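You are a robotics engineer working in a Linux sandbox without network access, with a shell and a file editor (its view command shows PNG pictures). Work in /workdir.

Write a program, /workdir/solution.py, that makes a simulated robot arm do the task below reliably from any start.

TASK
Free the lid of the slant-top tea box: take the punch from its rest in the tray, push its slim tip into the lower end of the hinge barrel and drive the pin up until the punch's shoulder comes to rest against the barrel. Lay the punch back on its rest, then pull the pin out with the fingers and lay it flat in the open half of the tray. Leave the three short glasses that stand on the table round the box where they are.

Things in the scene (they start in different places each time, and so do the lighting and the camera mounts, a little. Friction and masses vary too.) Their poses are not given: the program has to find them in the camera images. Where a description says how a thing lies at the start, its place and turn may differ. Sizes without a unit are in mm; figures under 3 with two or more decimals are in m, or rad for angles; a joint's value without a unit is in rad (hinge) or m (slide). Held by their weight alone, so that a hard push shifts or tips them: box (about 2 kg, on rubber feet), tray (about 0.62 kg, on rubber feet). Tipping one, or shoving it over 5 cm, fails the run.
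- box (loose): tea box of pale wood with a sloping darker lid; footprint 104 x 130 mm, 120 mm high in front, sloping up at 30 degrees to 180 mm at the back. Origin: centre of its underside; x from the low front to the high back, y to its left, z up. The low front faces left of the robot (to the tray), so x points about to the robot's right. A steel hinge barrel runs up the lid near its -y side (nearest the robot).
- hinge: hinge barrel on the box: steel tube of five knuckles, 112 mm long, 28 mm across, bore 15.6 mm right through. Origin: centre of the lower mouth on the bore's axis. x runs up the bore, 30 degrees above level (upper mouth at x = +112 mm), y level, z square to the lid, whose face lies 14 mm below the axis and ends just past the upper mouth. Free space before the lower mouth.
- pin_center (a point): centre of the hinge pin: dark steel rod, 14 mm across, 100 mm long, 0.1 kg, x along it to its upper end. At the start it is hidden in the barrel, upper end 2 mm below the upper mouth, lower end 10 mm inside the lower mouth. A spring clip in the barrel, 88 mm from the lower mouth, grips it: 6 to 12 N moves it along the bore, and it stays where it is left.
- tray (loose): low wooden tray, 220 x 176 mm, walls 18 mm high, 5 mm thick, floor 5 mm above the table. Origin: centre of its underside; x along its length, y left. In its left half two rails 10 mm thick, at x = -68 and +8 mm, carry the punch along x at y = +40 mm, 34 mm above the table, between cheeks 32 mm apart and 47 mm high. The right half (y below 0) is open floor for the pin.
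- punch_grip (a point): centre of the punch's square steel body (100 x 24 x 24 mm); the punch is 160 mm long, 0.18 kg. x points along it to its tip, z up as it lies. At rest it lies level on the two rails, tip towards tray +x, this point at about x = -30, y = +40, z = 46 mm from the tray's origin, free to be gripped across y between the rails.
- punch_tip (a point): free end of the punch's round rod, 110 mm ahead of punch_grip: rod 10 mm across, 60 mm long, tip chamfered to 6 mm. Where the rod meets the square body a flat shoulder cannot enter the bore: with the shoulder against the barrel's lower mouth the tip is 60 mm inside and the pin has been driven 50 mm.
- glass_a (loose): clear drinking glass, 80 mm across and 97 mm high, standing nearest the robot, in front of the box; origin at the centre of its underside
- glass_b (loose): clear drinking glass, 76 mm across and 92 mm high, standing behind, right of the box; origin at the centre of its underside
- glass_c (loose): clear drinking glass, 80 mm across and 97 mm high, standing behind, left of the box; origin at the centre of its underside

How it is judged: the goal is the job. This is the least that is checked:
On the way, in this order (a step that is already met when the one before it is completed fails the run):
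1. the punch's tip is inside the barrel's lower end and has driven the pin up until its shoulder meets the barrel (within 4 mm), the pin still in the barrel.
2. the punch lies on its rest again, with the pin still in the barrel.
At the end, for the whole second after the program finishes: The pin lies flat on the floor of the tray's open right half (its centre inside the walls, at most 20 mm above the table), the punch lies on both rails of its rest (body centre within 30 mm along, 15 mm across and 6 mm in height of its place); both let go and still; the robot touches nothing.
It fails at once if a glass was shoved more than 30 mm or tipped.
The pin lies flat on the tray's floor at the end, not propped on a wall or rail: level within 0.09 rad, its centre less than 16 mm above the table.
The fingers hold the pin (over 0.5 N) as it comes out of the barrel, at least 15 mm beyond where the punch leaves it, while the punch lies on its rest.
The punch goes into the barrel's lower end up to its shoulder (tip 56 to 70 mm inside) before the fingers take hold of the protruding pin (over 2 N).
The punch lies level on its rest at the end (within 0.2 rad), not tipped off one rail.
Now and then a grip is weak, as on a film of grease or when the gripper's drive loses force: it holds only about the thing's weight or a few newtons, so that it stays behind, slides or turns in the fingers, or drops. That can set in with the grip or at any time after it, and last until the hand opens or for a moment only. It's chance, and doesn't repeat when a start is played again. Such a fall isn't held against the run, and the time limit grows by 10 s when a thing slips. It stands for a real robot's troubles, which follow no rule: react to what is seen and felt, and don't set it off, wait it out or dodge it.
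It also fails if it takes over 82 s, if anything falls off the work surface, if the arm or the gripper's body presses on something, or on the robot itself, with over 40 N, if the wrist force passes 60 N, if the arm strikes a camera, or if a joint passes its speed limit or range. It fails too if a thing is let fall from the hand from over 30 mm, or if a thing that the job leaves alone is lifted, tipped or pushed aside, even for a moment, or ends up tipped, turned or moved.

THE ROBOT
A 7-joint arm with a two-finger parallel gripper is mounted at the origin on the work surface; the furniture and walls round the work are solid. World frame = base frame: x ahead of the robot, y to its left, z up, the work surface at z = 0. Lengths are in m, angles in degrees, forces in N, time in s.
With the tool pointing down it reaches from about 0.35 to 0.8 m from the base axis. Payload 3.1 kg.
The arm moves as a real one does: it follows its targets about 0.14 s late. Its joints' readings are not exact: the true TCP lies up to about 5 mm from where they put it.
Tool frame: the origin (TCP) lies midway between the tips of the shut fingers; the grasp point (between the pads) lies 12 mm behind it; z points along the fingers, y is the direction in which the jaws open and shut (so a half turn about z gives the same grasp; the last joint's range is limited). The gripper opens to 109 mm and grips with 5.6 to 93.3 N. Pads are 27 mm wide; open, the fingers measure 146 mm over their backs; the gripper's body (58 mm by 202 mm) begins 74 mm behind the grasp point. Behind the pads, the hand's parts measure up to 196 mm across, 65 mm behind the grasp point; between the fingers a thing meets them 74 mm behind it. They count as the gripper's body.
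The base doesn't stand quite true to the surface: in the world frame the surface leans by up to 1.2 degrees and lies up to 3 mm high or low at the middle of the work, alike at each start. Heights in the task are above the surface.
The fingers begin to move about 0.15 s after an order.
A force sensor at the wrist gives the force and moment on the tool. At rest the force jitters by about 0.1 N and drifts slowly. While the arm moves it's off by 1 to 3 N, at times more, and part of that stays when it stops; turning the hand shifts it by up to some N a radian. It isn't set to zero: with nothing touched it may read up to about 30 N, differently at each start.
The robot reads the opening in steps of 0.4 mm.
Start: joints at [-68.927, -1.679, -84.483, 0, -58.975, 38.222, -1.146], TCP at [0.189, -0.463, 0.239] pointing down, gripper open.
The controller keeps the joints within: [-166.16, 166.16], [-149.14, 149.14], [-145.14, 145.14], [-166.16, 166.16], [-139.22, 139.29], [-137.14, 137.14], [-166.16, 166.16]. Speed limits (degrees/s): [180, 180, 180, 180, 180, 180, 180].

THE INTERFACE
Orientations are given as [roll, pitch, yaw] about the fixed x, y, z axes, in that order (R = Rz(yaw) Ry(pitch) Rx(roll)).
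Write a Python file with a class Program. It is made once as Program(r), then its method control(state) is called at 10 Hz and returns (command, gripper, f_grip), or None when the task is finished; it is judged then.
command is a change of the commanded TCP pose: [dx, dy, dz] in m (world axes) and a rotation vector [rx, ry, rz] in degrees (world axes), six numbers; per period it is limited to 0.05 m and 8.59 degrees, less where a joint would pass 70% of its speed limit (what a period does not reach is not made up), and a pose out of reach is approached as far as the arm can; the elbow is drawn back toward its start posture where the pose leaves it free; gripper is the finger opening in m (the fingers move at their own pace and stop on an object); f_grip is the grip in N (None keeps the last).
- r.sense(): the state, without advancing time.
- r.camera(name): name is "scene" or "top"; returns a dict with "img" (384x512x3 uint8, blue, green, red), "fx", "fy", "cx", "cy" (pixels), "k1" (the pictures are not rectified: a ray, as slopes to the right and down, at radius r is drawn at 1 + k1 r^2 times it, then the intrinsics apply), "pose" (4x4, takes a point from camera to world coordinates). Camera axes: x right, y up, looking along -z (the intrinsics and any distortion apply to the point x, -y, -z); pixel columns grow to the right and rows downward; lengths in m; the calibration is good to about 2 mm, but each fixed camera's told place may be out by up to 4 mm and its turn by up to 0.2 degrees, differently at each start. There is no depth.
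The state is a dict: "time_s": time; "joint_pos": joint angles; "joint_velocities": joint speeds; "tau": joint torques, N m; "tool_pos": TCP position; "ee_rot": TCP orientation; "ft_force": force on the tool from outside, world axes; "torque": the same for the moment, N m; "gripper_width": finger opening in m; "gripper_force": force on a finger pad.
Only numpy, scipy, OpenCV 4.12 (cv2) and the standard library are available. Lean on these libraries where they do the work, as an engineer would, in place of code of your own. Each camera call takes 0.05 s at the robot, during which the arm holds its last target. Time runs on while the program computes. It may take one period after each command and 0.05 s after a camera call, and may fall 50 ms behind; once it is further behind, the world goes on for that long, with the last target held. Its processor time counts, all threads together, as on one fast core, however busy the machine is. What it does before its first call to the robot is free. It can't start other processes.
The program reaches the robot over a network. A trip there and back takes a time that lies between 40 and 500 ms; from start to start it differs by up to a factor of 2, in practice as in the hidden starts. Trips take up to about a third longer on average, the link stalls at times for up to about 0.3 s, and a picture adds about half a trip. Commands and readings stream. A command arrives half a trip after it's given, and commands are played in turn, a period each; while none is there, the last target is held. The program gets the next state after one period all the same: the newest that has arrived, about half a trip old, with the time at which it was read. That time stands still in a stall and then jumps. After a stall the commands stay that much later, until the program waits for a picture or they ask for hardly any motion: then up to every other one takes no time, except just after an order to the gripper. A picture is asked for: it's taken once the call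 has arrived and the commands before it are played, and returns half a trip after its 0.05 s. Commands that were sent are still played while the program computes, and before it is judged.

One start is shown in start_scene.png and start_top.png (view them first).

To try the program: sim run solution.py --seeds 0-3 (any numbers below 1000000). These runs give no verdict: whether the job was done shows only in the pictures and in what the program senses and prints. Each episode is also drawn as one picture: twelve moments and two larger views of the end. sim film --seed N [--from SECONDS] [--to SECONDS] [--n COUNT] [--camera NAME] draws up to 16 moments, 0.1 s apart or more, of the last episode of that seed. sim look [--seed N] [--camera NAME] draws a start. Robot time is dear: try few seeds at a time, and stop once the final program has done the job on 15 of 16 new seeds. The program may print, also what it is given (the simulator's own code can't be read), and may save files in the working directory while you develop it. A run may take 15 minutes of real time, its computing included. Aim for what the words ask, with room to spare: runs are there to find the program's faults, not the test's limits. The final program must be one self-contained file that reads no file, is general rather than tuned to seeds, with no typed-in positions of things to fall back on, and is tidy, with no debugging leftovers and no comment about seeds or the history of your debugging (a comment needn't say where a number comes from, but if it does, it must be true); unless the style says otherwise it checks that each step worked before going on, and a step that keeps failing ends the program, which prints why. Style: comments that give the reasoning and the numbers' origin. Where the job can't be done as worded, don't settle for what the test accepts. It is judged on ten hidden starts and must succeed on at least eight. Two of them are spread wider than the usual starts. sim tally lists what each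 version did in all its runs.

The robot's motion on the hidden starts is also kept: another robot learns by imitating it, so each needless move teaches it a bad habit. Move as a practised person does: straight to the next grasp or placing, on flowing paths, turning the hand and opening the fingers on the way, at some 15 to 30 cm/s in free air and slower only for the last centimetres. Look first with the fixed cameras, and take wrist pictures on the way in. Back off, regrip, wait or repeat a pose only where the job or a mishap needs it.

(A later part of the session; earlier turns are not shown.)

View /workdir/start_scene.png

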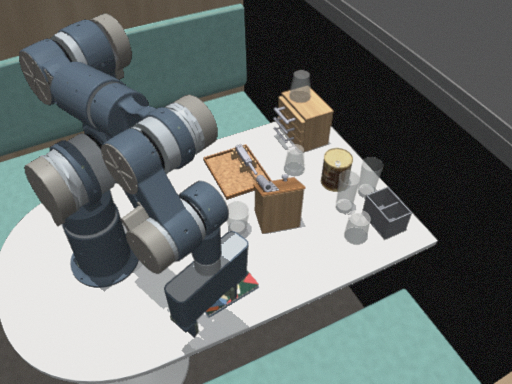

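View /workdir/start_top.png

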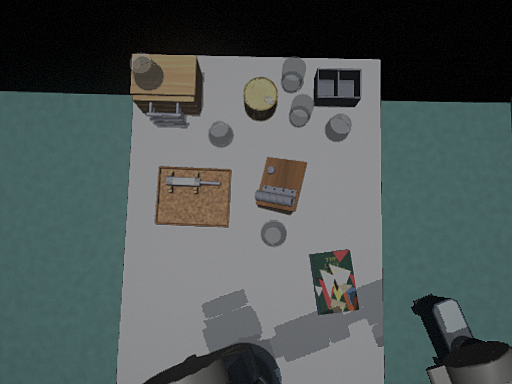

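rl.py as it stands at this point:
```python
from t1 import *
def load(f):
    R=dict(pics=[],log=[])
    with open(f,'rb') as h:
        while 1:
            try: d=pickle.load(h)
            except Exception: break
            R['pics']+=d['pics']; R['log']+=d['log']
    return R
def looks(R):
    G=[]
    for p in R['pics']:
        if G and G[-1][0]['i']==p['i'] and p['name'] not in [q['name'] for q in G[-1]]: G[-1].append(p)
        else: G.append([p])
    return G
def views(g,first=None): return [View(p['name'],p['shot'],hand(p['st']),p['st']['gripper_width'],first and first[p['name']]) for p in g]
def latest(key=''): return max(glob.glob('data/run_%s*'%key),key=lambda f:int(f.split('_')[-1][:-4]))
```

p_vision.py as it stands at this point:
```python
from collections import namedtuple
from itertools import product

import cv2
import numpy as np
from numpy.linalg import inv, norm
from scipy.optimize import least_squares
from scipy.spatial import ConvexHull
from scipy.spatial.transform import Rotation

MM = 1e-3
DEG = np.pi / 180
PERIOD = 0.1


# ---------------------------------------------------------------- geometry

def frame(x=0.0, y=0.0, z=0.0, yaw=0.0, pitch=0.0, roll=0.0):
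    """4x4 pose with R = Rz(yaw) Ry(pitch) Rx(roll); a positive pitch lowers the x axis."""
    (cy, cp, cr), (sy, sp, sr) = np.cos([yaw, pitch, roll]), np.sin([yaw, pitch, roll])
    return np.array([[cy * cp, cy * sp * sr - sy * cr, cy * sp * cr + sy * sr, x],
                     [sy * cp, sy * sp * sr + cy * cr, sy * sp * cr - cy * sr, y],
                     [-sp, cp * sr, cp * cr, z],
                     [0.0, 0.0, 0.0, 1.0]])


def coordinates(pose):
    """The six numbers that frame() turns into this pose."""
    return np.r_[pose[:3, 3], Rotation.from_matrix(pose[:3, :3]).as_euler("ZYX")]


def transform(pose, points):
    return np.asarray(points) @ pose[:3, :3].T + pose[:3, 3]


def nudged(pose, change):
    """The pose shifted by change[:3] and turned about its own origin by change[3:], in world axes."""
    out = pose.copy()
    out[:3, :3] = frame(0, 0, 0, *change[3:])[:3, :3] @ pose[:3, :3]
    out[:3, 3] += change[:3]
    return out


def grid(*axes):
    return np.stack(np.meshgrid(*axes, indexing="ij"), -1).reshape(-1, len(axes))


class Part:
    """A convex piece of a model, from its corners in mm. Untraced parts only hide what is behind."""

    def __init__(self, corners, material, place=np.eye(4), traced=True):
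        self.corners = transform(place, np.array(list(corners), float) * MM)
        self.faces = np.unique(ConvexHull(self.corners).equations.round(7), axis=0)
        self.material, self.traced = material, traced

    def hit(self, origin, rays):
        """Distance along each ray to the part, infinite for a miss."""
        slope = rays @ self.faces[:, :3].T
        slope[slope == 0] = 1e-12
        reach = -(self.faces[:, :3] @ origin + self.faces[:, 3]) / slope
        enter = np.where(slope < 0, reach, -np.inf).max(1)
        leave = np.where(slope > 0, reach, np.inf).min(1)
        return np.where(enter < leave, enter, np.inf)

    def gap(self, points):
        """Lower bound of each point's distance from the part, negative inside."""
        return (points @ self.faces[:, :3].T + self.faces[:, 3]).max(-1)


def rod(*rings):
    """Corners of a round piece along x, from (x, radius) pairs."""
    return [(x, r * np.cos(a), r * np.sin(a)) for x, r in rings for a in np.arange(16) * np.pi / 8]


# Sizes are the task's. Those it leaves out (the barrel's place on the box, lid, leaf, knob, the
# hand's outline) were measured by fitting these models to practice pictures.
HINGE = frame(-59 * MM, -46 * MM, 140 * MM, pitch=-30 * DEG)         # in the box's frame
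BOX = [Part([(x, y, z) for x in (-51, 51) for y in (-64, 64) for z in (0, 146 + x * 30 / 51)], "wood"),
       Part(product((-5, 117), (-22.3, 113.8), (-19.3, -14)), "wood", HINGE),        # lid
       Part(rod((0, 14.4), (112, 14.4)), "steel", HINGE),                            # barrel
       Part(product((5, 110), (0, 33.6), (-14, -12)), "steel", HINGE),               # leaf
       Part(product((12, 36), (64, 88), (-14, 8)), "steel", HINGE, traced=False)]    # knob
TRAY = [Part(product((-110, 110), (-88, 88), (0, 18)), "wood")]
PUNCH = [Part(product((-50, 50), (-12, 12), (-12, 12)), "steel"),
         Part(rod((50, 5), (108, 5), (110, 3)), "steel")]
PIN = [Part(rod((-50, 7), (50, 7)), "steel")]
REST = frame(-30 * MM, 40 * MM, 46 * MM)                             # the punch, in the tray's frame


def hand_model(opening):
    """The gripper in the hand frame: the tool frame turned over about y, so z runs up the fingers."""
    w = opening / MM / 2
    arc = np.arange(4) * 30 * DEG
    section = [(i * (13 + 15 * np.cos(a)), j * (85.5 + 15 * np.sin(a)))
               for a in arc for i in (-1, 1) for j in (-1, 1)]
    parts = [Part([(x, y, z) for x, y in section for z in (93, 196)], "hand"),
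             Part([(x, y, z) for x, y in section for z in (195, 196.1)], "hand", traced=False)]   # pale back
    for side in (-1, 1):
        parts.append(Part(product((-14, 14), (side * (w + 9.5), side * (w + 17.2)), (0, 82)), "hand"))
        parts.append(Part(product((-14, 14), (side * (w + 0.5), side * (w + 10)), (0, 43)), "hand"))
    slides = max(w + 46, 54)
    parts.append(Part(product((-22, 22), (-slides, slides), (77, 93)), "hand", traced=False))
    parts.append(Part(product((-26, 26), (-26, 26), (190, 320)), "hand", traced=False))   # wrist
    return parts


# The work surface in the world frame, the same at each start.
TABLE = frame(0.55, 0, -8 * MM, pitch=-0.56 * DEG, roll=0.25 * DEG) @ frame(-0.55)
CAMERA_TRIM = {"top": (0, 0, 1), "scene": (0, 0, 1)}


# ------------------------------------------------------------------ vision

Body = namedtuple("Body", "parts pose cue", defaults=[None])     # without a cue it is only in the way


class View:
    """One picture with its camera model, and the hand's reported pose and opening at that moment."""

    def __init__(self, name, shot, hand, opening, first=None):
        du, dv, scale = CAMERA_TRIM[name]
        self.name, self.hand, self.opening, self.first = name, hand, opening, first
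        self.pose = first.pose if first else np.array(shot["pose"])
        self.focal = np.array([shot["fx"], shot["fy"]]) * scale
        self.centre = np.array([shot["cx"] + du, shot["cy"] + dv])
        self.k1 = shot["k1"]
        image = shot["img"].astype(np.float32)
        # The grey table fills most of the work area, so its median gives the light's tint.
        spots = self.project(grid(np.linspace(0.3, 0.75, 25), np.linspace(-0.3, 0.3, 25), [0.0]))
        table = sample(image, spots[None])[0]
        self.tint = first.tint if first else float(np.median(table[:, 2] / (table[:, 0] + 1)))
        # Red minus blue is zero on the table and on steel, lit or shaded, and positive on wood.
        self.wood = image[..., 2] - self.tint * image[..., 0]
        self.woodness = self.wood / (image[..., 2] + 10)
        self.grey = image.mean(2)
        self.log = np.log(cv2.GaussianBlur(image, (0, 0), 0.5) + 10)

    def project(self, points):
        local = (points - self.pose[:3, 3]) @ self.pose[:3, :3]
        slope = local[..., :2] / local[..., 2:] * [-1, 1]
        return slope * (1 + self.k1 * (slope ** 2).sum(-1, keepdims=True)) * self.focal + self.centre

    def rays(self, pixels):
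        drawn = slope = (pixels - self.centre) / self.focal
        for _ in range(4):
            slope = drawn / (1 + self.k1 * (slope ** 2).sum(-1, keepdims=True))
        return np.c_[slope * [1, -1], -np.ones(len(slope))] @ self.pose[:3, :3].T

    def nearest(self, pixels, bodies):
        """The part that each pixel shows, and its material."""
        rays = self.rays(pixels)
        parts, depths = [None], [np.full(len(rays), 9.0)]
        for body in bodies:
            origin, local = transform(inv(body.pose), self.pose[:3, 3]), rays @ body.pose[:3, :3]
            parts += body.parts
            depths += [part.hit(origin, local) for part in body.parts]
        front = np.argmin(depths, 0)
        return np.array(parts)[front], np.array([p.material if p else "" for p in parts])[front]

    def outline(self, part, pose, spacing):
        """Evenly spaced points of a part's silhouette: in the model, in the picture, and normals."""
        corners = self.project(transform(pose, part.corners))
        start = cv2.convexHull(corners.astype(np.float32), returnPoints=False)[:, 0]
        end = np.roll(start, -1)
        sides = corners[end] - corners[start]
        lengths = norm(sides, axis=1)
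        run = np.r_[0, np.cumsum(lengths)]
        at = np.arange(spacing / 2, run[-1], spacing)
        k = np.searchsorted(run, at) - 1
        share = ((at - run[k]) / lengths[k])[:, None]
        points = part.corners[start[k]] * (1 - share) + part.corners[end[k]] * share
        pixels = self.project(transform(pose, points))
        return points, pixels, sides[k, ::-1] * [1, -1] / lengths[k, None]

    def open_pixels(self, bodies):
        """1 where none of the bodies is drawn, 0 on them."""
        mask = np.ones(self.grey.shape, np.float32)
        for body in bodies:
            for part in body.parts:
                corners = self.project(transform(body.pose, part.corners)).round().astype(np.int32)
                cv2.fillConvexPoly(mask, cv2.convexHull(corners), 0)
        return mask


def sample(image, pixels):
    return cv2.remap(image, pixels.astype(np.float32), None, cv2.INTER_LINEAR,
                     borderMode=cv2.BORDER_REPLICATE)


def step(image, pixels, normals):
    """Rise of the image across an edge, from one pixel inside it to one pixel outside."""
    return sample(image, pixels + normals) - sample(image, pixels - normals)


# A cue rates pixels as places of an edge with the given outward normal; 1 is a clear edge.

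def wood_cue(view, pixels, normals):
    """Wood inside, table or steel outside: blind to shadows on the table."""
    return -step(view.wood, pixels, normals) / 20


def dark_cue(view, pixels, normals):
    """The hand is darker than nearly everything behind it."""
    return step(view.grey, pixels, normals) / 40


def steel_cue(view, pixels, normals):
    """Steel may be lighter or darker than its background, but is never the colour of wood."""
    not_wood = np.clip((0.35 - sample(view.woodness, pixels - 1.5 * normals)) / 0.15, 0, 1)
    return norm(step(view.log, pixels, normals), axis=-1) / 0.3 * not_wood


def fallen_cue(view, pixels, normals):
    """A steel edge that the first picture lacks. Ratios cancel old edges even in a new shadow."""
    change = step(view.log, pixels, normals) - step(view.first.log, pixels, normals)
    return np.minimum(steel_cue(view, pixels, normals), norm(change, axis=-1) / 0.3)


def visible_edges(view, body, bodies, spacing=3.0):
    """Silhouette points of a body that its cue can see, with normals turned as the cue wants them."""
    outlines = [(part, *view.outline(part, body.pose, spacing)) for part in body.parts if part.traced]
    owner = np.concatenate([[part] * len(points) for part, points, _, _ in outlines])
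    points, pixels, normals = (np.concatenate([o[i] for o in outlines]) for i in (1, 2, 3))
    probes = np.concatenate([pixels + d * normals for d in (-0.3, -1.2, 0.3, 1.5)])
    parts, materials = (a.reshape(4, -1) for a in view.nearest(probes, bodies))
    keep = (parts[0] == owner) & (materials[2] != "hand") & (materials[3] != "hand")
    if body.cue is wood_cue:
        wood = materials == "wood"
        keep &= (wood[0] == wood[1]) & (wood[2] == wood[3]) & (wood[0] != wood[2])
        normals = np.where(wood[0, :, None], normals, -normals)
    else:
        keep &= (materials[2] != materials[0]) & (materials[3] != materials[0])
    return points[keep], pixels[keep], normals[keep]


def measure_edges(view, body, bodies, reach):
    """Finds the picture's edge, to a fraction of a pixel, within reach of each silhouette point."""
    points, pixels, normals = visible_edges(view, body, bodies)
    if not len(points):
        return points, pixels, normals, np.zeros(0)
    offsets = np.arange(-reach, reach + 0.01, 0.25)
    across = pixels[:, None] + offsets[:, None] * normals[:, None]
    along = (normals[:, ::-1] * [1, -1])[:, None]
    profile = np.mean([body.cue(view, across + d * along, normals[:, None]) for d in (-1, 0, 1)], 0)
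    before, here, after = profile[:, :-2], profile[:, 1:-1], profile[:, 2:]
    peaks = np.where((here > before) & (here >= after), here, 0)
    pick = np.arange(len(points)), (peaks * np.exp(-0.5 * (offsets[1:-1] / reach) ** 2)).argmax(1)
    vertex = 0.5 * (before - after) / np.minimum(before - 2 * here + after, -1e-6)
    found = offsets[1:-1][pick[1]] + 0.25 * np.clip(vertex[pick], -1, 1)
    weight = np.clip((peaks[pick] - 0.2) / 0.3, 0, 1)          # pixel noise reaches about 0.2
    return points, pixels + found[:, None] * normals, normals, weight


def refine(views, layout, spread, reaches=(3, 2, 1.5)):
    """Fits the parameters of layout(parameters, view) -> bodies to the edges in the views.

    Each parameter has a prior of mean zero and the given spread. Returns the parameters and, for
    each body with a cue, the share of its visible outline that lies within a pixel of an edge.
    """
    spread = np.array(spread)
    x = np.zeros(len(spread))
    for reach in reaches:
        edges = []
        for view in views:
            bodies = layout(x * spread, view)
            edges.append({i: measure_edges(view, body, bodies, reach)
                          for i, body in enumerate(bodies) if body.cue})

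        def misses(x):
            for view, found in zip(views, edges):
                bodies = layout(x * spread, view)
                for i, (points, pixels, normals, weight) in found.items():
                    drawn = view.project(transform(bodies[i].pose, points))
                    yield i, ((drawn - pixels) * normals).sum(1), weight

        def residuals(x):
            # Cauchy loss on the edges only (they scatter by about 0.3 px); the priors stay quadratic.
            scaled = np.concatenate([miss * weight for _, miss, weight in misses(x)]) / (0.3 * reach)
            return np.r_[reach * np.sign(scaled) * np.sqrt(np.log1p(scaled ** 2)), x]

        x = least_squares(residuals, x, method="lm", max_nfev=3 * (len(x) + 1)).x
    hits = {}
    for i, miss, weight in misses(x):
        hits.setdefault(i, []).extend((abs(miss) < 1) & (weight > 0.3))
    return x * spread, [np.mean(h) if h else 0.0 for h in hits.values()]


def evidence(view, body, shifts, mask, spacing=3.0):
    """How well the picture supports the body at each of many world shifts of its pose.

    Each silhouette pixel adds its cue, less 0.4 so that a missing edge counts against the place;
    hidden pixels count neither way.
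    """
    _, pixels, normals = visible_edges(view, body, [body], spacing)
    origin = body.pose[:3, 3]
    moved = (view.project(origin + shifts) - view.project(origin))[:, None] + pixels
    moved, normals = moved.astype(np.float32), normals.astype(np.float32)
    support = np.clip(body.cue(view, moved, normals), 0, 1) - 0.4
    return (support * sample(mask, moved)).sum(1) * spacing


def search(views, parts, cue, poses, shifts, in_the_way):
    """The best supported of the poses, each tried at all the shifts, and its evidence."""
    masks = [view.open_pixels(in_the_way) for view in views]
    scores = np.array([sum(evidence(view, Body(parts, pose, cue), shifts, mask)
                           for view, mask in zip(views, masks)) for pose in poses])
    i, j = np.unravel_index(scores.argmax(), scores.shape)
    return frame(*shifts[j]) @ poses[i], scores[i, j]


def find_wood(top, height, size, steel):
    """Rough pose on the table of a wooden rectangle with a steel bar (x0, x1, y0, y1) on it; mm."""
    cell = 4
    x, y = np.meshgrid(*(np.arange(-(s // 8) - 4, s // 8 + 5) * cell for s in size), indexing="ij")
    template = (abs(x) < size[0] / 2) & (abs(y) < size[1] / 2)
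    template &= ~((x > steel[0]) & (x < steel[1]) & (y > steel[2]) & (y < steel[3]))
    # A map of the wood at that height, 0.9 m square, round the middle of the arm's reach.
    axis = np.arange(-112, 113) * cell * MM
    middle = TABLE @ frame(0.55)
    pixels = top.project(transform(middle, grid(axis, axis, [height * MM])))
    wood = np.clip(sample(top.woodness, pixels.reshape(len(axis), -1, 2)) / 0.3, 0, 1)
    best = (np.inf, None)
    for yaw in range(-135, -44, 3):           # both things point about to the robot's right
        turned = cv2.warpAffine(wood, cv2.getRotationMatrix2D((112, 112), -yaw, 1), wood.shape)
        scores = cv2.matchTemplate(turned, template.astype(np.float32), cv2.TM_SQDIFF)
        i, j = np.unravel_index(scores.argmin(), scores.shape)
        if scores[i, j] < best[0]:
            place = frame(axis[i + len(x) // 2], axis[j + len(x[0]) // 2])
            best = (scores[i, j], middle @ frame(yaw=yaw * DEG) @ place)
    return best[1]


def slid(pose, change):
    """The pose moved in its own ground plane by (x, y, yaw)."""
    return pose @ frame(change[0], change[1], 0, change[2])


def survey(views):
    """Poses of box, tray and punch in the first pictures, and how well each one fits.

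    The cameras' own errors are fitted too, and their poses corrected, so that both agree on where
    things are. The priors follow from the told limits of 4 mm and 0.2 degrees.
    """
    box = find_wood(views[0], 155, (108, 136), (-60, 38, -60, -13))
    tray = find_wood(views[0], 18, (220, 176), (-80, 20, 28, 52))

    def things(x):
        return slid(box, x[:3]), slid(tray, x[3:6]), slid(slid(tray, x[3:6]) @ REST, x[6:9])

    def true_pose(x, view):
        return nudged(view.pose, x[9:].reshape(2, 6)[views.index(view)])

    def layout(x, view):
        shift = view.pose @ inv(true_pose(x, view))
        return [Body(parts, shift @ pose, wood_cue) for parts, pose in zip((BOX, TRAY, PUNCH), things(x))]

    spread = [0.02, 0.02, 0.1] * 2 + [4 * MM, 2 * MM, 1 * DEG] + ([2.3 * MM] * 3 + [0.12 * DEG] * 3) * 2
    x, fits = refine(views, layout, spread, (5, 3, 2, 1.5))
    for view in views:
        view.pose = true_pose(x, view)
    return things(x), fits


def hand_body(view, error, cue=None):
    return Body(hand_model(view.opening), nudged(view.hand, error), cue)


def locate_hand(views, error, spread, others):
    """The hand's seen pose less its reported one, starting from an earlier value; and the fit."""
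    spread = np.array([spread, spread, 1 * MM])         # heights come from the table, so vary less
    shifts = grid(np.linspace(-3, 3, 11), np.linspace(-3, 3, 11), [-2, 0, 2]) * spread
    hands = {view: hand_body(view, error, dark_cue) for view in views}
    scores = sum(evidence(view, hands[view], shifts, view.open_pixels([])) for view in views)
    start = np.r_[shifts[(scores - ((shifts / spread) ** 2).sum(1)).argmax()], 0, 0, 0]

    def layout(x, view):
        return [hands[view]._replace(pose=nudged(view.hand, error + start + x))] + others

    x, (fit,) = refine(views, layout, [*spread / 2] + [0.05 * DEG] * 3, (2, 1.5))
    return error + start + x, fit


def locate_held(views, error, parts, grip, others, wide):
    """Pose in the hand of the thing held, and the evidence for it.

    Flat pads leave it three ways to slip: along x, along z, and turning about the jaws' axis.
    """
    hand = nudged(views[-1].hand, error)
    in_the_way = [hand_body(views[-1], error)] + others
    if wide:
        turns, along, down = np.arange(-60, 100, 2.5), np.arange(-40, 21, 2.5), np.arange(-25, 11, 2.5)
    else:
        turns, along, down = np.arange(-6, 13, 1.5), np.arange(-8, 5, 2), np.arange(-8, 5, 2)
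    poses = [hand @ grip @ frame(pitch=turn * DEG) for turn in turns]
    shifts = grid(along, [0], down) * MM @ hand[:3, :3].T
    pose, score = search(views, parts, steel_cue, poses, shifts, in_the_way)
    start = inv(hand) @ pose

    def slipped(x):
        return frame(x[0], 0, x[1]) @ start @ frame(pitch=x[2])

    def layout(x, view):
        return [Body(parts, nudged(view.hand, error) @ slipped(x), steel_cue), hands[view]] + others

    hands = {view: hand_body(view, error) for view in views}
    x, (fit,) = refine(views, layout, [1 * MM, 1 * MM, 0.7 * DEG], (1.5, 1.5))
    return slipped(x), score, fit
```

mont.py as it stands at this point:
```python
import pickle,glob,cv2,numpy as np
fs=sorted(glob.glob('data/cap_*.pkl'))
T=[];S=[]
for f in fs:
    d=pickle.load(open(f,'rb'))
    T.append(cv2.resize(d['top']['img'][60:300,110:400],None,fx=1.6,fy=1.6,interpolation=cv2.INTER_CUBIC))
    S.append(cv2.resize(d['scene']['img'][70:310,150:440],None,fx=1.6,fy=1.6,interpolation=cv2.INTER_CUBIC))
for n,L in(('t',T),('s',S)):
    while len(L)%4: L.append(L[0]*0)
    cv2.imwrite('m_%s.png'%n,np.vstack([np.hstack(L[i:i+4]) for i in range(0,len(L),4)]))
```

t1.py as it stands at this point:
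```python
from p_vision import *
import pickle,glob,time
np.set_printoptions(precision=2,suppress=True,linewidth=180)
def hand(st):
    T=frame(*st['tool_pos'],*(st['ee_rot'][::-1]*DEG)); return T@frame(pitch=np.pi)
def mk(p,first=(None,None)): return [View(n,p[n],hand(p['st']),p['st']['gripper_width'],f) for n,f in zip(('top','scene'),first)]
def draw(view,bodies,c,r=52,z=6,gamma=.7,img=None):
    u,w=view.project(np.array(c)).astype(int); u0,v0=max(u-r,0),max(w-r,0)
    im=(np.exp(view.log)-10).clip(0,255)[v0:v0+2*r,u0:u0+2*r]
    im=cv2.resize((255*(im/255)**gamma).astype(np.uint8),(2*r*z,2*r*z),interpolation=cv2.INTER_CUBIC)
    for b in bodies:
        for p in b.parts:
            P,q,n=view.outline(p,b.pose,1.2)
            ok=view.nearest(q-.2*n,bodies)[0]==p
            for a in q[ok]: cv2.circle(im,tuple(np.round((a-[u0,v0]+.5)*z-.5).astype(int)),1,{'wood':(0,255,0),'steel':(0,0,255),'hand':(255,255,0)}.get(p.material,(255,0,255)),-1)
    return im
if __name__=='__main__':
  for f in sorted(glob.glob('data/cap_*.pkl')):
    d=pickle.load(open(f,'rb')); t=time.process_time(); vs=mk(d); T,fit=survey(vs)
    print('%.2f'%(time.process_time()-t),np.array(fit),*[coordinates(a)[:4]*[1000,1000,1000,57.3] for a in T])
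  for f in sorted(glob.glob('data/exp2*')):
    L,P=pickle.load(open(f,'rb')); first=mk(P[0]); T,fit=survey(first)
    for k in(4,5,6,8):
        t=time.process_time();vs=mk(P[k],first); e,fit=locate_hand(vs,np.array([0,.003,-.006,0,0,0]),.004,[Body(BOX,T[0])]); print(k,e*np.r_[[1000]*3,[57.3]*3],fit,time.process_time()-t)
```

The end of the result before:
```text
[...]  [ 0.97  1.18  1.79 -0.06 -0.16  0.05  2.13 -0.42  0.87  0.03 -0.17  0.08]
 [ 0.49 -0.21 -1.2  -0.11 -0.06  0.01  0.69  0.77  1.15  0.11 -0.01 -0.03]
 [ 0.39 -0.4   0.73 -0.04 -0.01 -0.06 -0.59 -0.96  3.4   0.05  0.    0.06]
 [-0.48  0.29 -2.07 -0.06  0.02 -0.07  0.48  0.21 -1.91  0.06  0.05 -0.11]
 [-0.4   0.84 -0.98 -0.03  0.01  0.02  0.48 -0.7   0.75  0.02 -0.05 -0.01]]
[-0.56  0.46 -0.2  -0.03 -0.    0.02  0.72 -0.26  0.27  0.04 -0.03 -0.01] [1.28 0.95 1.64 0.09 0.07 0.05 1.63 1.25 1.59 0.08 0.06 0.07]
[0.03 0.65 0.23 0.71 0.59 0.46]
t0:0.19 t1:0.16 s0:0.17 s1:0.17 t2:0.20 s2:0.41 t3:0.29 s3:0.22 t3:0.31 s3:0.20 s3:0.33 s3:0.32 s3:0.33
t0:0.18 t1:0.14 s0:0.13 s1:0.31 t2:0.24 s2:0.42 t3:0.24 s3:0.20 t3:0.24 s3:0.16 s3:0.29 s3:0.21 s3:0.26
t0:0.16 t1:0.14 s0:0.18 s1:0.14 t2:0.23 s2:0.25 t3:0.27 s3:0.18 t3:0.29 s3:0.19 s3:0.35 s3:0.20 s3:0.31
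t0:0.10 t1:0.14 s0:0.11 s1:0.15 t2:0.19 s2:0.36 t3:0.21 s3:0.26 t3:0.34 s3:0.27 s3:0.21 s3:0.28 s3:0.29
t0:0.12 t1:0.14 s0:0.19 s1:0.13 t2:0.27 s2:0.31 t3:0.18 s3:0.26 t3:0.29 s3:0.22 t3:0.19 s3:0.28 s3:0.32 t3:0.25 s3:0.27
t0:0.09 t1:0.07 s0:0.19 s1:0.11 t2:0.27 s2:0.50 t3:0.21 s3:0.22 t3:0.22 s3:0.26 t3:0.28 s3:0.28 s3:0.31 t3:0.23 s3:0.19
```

```bash
cd /workdir; python3 - <<'E'
s=open('p_vision.py').read()
s=s.replace('''TABLE = frame(0.55, 0, -8 * MM, pitch=-0.56 * DEG, roll=0.25 * DEG) @ frame(-0.55)
CAMERA_TRIM = {"top": (0, 0, 1), "scene": (0, 0, 1)}''','''TABLE = frame(0.55, 0, -1.1 * MM, pitch=-0.61 * DEG, roll=0.15 * DEG) @ frame(-0.55)
CAMERA_TRIM = {"top": (-0.62, 1.21, 0.9953, 0.001), "scene": (-0.89, -0.28, 0.9916, 0.014)}''')
s=s.replace("du, dv, scale = CAM","du, dv, scale, k1 = CAM").replace('self.k1 = shot["k1"]','self.k1 = shot["k1"] + k1')
open('p_vision.py','w').write(s)
E
cat > t6.py <<'E'
from rl import *
ims=[]
for f in sorted(glob.glob('data/cap_*')):
    vs=mk(pickle.load(open(f,'rb'))); T,_=survey(vs); col=[]
    for v in vs:
        c=cv2.GaussianBlur(v.woodness,(0,0),.7); u,w=v.project(T[0][:3,3]+[0,.08,.08]).astype(int)
        col.append(cv2.resize(np.clip(128-c[w-55:w+55,u-80:u+70]*1200,0,255).astype(np.uint8),None,fx=2.4,fy=2.4))
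    ims.append(np.vstack(col))
cv2.imwrite('z.png',np.vstack([np.hstack(ims[i:i+5]) for i in range(0,15,5)]))
E
python3 t6.py
```

View /workdir/z.png

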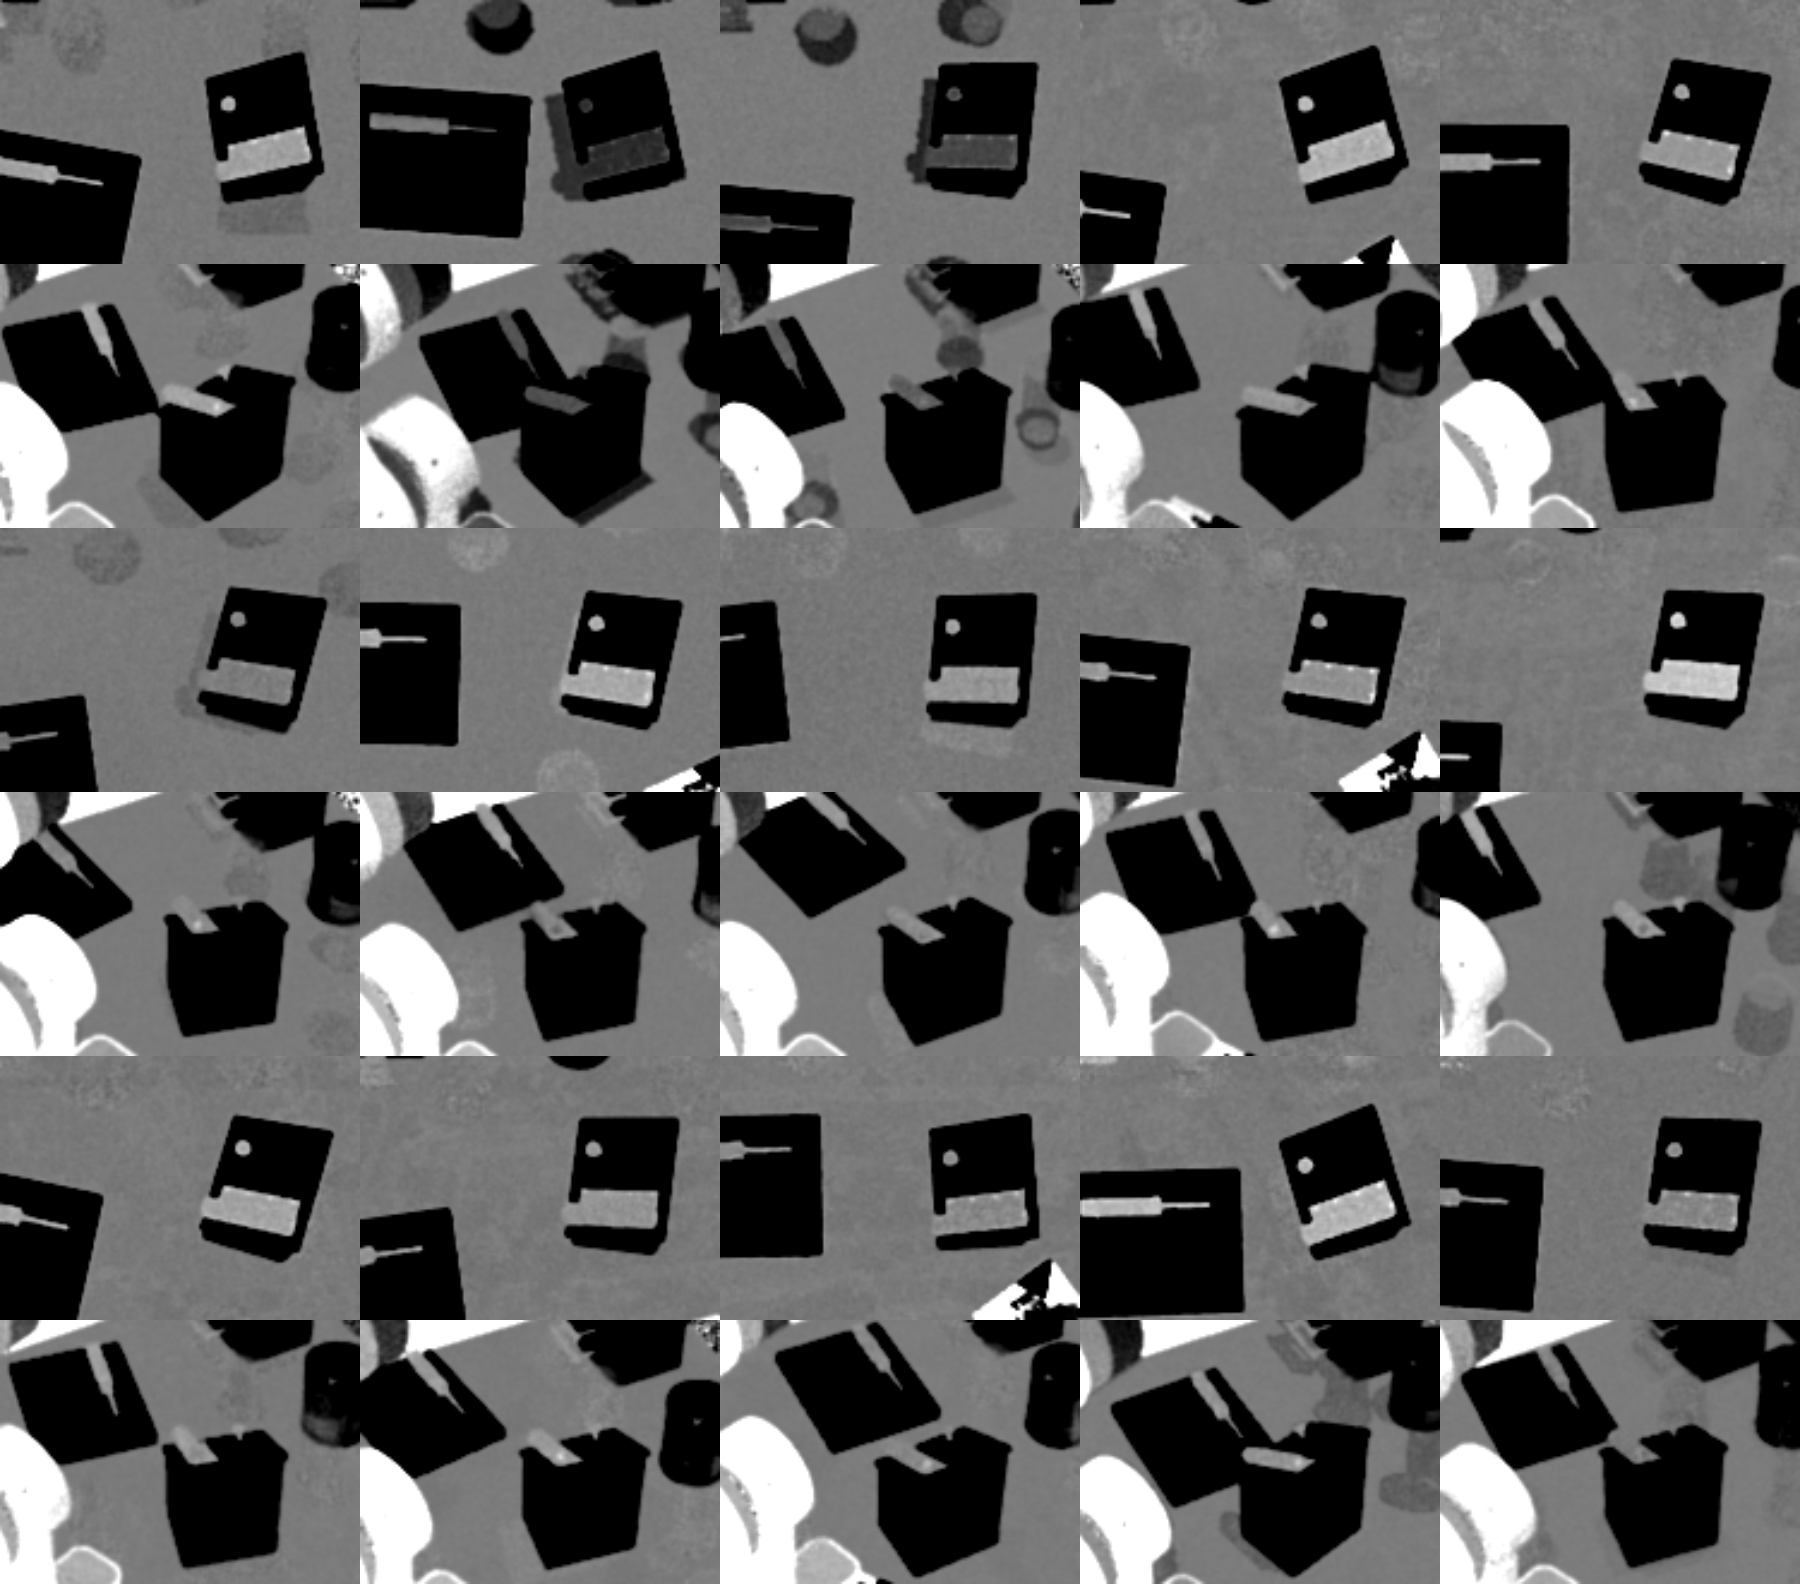

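```bash
cd /workdir; cat > t7.py <<'E'
from rl import *
import p_vision as pv,sys
def steel2(view,pixels,normals):
    c=view.c
    inner=sample(c,pixels-1.5*normals); outer=sample(c,pixels+1.5*normals)
    d=abs(inner-view.first.steel)
    like=np.clip(1.5-d/(A+.25*abs(outer-view.first.steel)),0,1)
    return np.hypot(step(view.l,pixels,normals)/LS,step(c,pixels,normals)/CS)*like
def prep(v): v.c=cv2.GaussianBlur(v.woodness,(0,0),.5); v.l=v.log.mean(2)
D=[]
def add(first,B,taken,name):
    T,_=survey(first); F={v.name:v for v in first}; O=[Body(BOX,T[0])]
    for v in first:
        prep(v); v.steel=float(np.median(sample(v.c,v.project(transform(T[0]@HINGE,grid(np.linspace(.02,.09,12),[-.003,0,.003],[.012])))[None])))
    e=None
    for k,b in enumerate(B):
        vs=b(F); [prep(v) for v in vs]
        e1,fit=locate_hand(vs if not k or len(B)>2 and k<3 else vs[1:],np.zeros(6) if e is None else e,.003 if e is None else .0015,O)
        if e is None: e=e1; g=coordinates(inv(nudged(taken,e))@T[2]); g0=frame(g[0],0,g[2],0,g[4])
        D.append((name+'/%d'%k,vs,e1,g0,O))
for f in sorted(glob.glob('data/run_*')):
    R=load(f); G=looks(R); l=[l for l in R['log'] if l['where']=='grasp.wait'][0]
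    add(views(G[0]),[lambda F,g=G[k]:views(g,F) for k in(1,3)],hand(l),f[9:16])
for f in sorted(glob.glob('data/exp2*')):
    L,P=pickle.load(open(f,'rb')); add(mk(P[0]),[lambda F,p=P[k]:mk(p,(F['top'],F['scene'])) for k in(4,5,6,7)],hand(P[3]['st']),f[10:17])
old=pv.steel_cue
for name,vs,e,g0,O in D:
    print(name,end=' ')
    for cue,A,LS,CS in((old,0,0,0),(steel2,.02,.2,.03),(steel2,.02,.4,.05),(steel2,.03,.3,.1)):
        pv.steel_cue=cue
        G,sc,fit=locate_held(vs,e,PUNCH,g0,O,1); d=(transform(G,[.11,0,0])-transform(g0,[.11,0,0]))*1000
        print('| %5.1f %5.1f %5.1f° %3.0f'%(d[0],d[2],coordinates(G)[4]/DEG,sc),end=' ')
    print()
E
OMP_NUM_THREADS=1 python3 t7.py
```

```text
0.34577/0 |   5.6   4.5   2.4°  39 |   2.0  -0.6  -0.1°  42 |   1.2   0.3   2.3°  31 |   2.0   2.5   2.5°  31 
0.34577/1 |  -2.1  -6.2   2.1°  45 |   2.5  -0.6   2.6°  36 |   3.4   2.0   3.2°  35 |   3.4   1.8   3.3°  35 
0.35444/0 |  -2.7  -4.1   1.7°  39 |  -1.1  -0.4  -0.4°  44 |  -2.8  -0.9  -0.2°  28 |  -3.1  -2.4  -0.1°  30 
0.35444/1 |   3.1  -2.8  -0.2°  59 |   1.3  -3.2  -0.2°  57 |   1.3  -3.2  -0.2°  55 |   1.3  -3.2  -0.2°  55 
0.37027/0 |   1.8  -0.5   1.2°  47 |  -0.6  -0.0  -2.1°  47 |  -2.7  -2.5   1.2°  38 |   2.1   1.6  -2.0°  41 
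0.37027/1 |  -0.4  -0.5  -5.2°  35 |  -5.2  -6.9   3.8°  29 |  -6.0  -2.3  -5.1°  27 |  -5.2  -6.1   4.3°  27 
0.37237/0 | -13.7 -26.2   8.7°  38 |  -1.2  -1.7  -0.1°  39 | -12.7 -15.8  -0.1°  25 |  -9.5 -15.7   4.5°  32 
0.37237/1 |   0.6  -0.5   0.0°  40 |   2.5  -2.6   2.6°  35 |   2.5  -2.6   2.6°  33 |  -2.4  -3.0  -0.5°  31 
0.35472/0 |   0.1 -10.4   9.5°  49 |  -1.0   1.0  -1.6°  49 |  -1.0   1.0  -1.6°  43 |  -0.8   1.3  -1.7°  46 
0.35472/1 |  -7.8 -17.7   6.8°  57 |  -9.0 -18.3   6.7°  56 |  -4.1 -16.2   7.1°  47 |  -0.6 -15.7   7.9°  52 
0.35472/2 |  -6.8 -14.5   5.0°  58 |  -3.7 -13.2   5.3°  59 |  -3.6 -13.3   5.3°  57 |  -3.7 -13.3   5.4°  57 
0.35472/3 |  -8.5 -19.3   5.1°  60 |  -0.5 -15.7   6.0°  52 |  -0.5 -15.7   6.1°  46 |   3.2 -17.0   6.2°  42 
0.36827/0 | -28.7 -102.1  49.6°  48 | -11.2 -13.1  -1.0°  45 |  -5.5  -4.3  -3.2°  32 |  -5.7  -4.0  -3.3°  33 
0.36827/1 |  -7.2  -7.1   1.8°  35 |  -2.1  -2.2  -2.1°  41 |  -0.8  -0.8   0.1°  25 |  -1.1  -4.0  -3.0°  26 
0.36827/2 |  -1.0 -12.0  10.0°  51 |  -0.6  -2.1   2.0°  51 |   0.5   1.0   0.1°  48 |   0.4   3.2  -2.0°  49 
0.36827/3 |   2.1  -4.2  -0.1°  33 |   0.8   1.7  -2.3°  32 |   0.8   1.7  -2.3°  30 |   0.9  -3.2   5.1°  30
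```

```bash
cd /workdir; python3 - <<'E'
s=open('p_vision.py').read()
a=s.index("def steel_cue"); b=s.index("def visible_edges")
s=s[:a]+'''def contrast(brightness, colour):
    """Steps in log brightness and in colour as one number. Colour is by far the less noisy."""
    return np.hypot(brightness / 0.2, colour / 0.03)


def edge_cue(view, pixels, normals):
    """Any edge at all."""
    return contrast(step(view.log, pixels, normals), step(view.colour, pixels, normals))


def steel_cue(view, pixels, normals):
    """An edge with the steel's colour inside, which tells a rod from its shadow in most lights.

    Blur mixes some of the background into a rod only four pixels wide, so that much is forgiven.
    """
    inside, outside = (abs(sample(view.colour, pixels + d * normals) - view.first.steel) for d in (-1.5, 1.5))
    return edge_cue(view, pixels, normals) * np.clip(1.5 - inside / (0.02 + outside / 4), 0, 1)


def pin_cue(view, pixels, normals):
    """The pin is dark steel: darker than the table even in shadow, and never the colour of wood."""
    lighter, redder = (np.maximum(step(image, pixels, normals), 0) for image in (view.log, view.colour))
    not_wood = np.clip((0.35 - sample(view.colour, pixels - 1.5 * normals)) / 0.15, 0, 1)
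    return np.hypot(lighter / 0.35, redder / 0.2) * not_wood


def new(cue):
    """The cue, for edges that the first picture lacks. Ratios cancel old edges even in a new shadow."""
    def new_cue(view, pixels, normals):
        change = contrast(step(view.log - view.first.log, pixels, normals),
                          step(view.colour - view.first.colour, pixels, normals))
        return np.minimum(cue(view, pixels, normals), change)
    return new_cue


'''+s[b:]
s=s.replace('''        self.woodness = self.wood / (image[..., 2] + 10)
        self.grey = image.mean(2)
        self.log = np.log(cv2.GaussianBlur(image, (0, 0), 0.5) + 10)
''','''        self.grey = image.mean(2)
        self.colour = cv2.GaussianBlur(self.wood / (image[..., 2] + 10), (0, 0), 0.5)
        self.log = np.log(cv2.GaussianBlur(self.grey, (0, 0), 0.5) + 10)
        self.steel = None        # the steel's colour in this light, which survey() reads off the barrel
''').replace("top.woodness","top.colour")
s=s.replace('''        view.pose = true_pose(x, view)
''','''        view.pose = true_pose(x, view)
        ridge = transform(things(x)[0] @ HINGE, grid(np.linspace(20, 90, 12), [-3, 0, 3], [12]) * MM)
        view.steel = float(np.median(sample(view.colour, view.project(ridge)[None])))
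''')
s=s.replace("def locate_held(views, error, parts, grip, others, wide):","def locate_held(views, error, parts, cue, grip, others, wide):").replace("search(views, parts, steel_cue, poses","search(views, parts, cue, poses").replace("@ slipped(x), steel_cue)","@ slipped(x), cue)")
open('p_vision.py','w').write(s)
s=open('t1.py').read()
s=s.replace("im=(np.exp(view.log)-10).clip(0,255)[v0","im=view.raw[v0").replace("def hand(st)","""_init=View.__init__
def _i(s,name,shot,*a): _init(s,name,shot,*a); s.raw=shot['img']
View.__init__=_i
def hand(st)""")
open('t1.py','w').write(s)
E
cat > t8.py <<'E'
from rl import *
ims=[]
for f in sorted(glob.glob('data/run_*')):
    R=load(f); G=looks(R); fv=views(G[0]); T,_=survey(fv); F={v.name:v for v in fv}; H=T[0]@HINGE
    es,_=locate_hand(fv,np.zeros(6),.003,[]); vs=views(G[1],F); e,_=locate_hand(vs,np.zeros(6),.003,[Body(BOX,T[0])]); print(f,es[:3]*1000,e[:3]*1000)
    for k in(3,):
      vs=views(G[k],F)
      for cue in(pin_cue,dark_cue):
        P,sc=search(vs[:1],PIN,cue,[H@frame(.05)],grid(np.arange(10,112.),[0],[0])*MM@H[:3,:3].T,[Body(BOX[2:3],T[0])])
        x,fit=refine(vs[:1],lambda x,v:[Body(PIN,P@frame(x[0],x[1]),cue),Body(BOX,T[0])],[.002,.002],(1.5,1.5))
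        x2,fit2=refine(vs,lambda x,v:[Body(PIN,P@frame(*x),cue),Body(BOX,T[0])],[.002,.002,.002],(1.5,1.5))
        print('  ',((inv(H)@P)[0,3]-.05)*1000,sc,x*1000,fit,x2*1000)
    for cue in(edge_cue,):
      x,fit=refine(fv,lambda x,v:[Body(BOX[2:3],T[0]@HINGE@frame(*x)@inv(HINGE),cue),Body(BOX[:2]+BOX[3:],T[0])],[.002,.002,.002],(1.5,1.5)); print('   barrel',x*1000)
    ims.append(np.vstack([draw(v,[Body(BOX,T[0]),Body(PIN,P)],(H@frame(.08))[:3,3],30,8) for v in vs]))
cv2.imwrite('z.png',np.hstack(ims))
E
python3 t8.py
```

View /workdir/z.png

```text
data/run_0.34577_226972.pkl [-0.94  0.6   0.61] [0.92 1.32 0.1 ]
   66.00000000000004 20.98125 [-0.   -0.02] [np.float64(0.8461538461538461)] [-2.77 -0.85  3.68]
   66.00000000000004 20.00685 [-0.    0.28] [np.float64(0.9230769230769231)] [-3.88  0.36  1.27]
   barrel [ 1.32  0.66 -0.59]
data/run_0.35444_226971.pkl [ 1.33 -1.73  1.09] [ 3.01 -0.5  -0.13]
   63.0 21.599998 [-3.47 -0.17] [np.float64(1.0)] [-2.06 -0.78  3.9 ]
   66.00000000000003 19.454735 [0.   0.26] [np.float64(0.8461538461538461)] [-3.44 -0.29  2.66]
   barrel [ 0.69  0.26 -0.2 ]
data/run_0.37027_226821.pkl [-3.65 -0.71  1.35] [-2.24  0.63 -0.15]
   52.00000000000001 14.580165 [-0.   -0.75] [np.float64(0.8)] [ 0.   -0.88  1.76]
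   52.00000000000001 14.440411 [ 0.   -1.02] [np.float64(0.8)] [ 0.   -0.98 -0.66]
   barrel [-0.16  0.35 -0.06]
data/run_0.37237_226972.pkl [-4.52  0.51  0.79] [-2.85  0.34  0.07]
   66.00000000000001 21.64922 [0.   0.73] [np.float64(0.7692307692307693)] [-0.    0.66  0.46]
   66.00000000000001 19.49363 [0.   0.77] [np.float64(0.7692307692307693)] [-0.82  0.37  1.68]
   barrel [ 0.05  1.08 -1.72]
```

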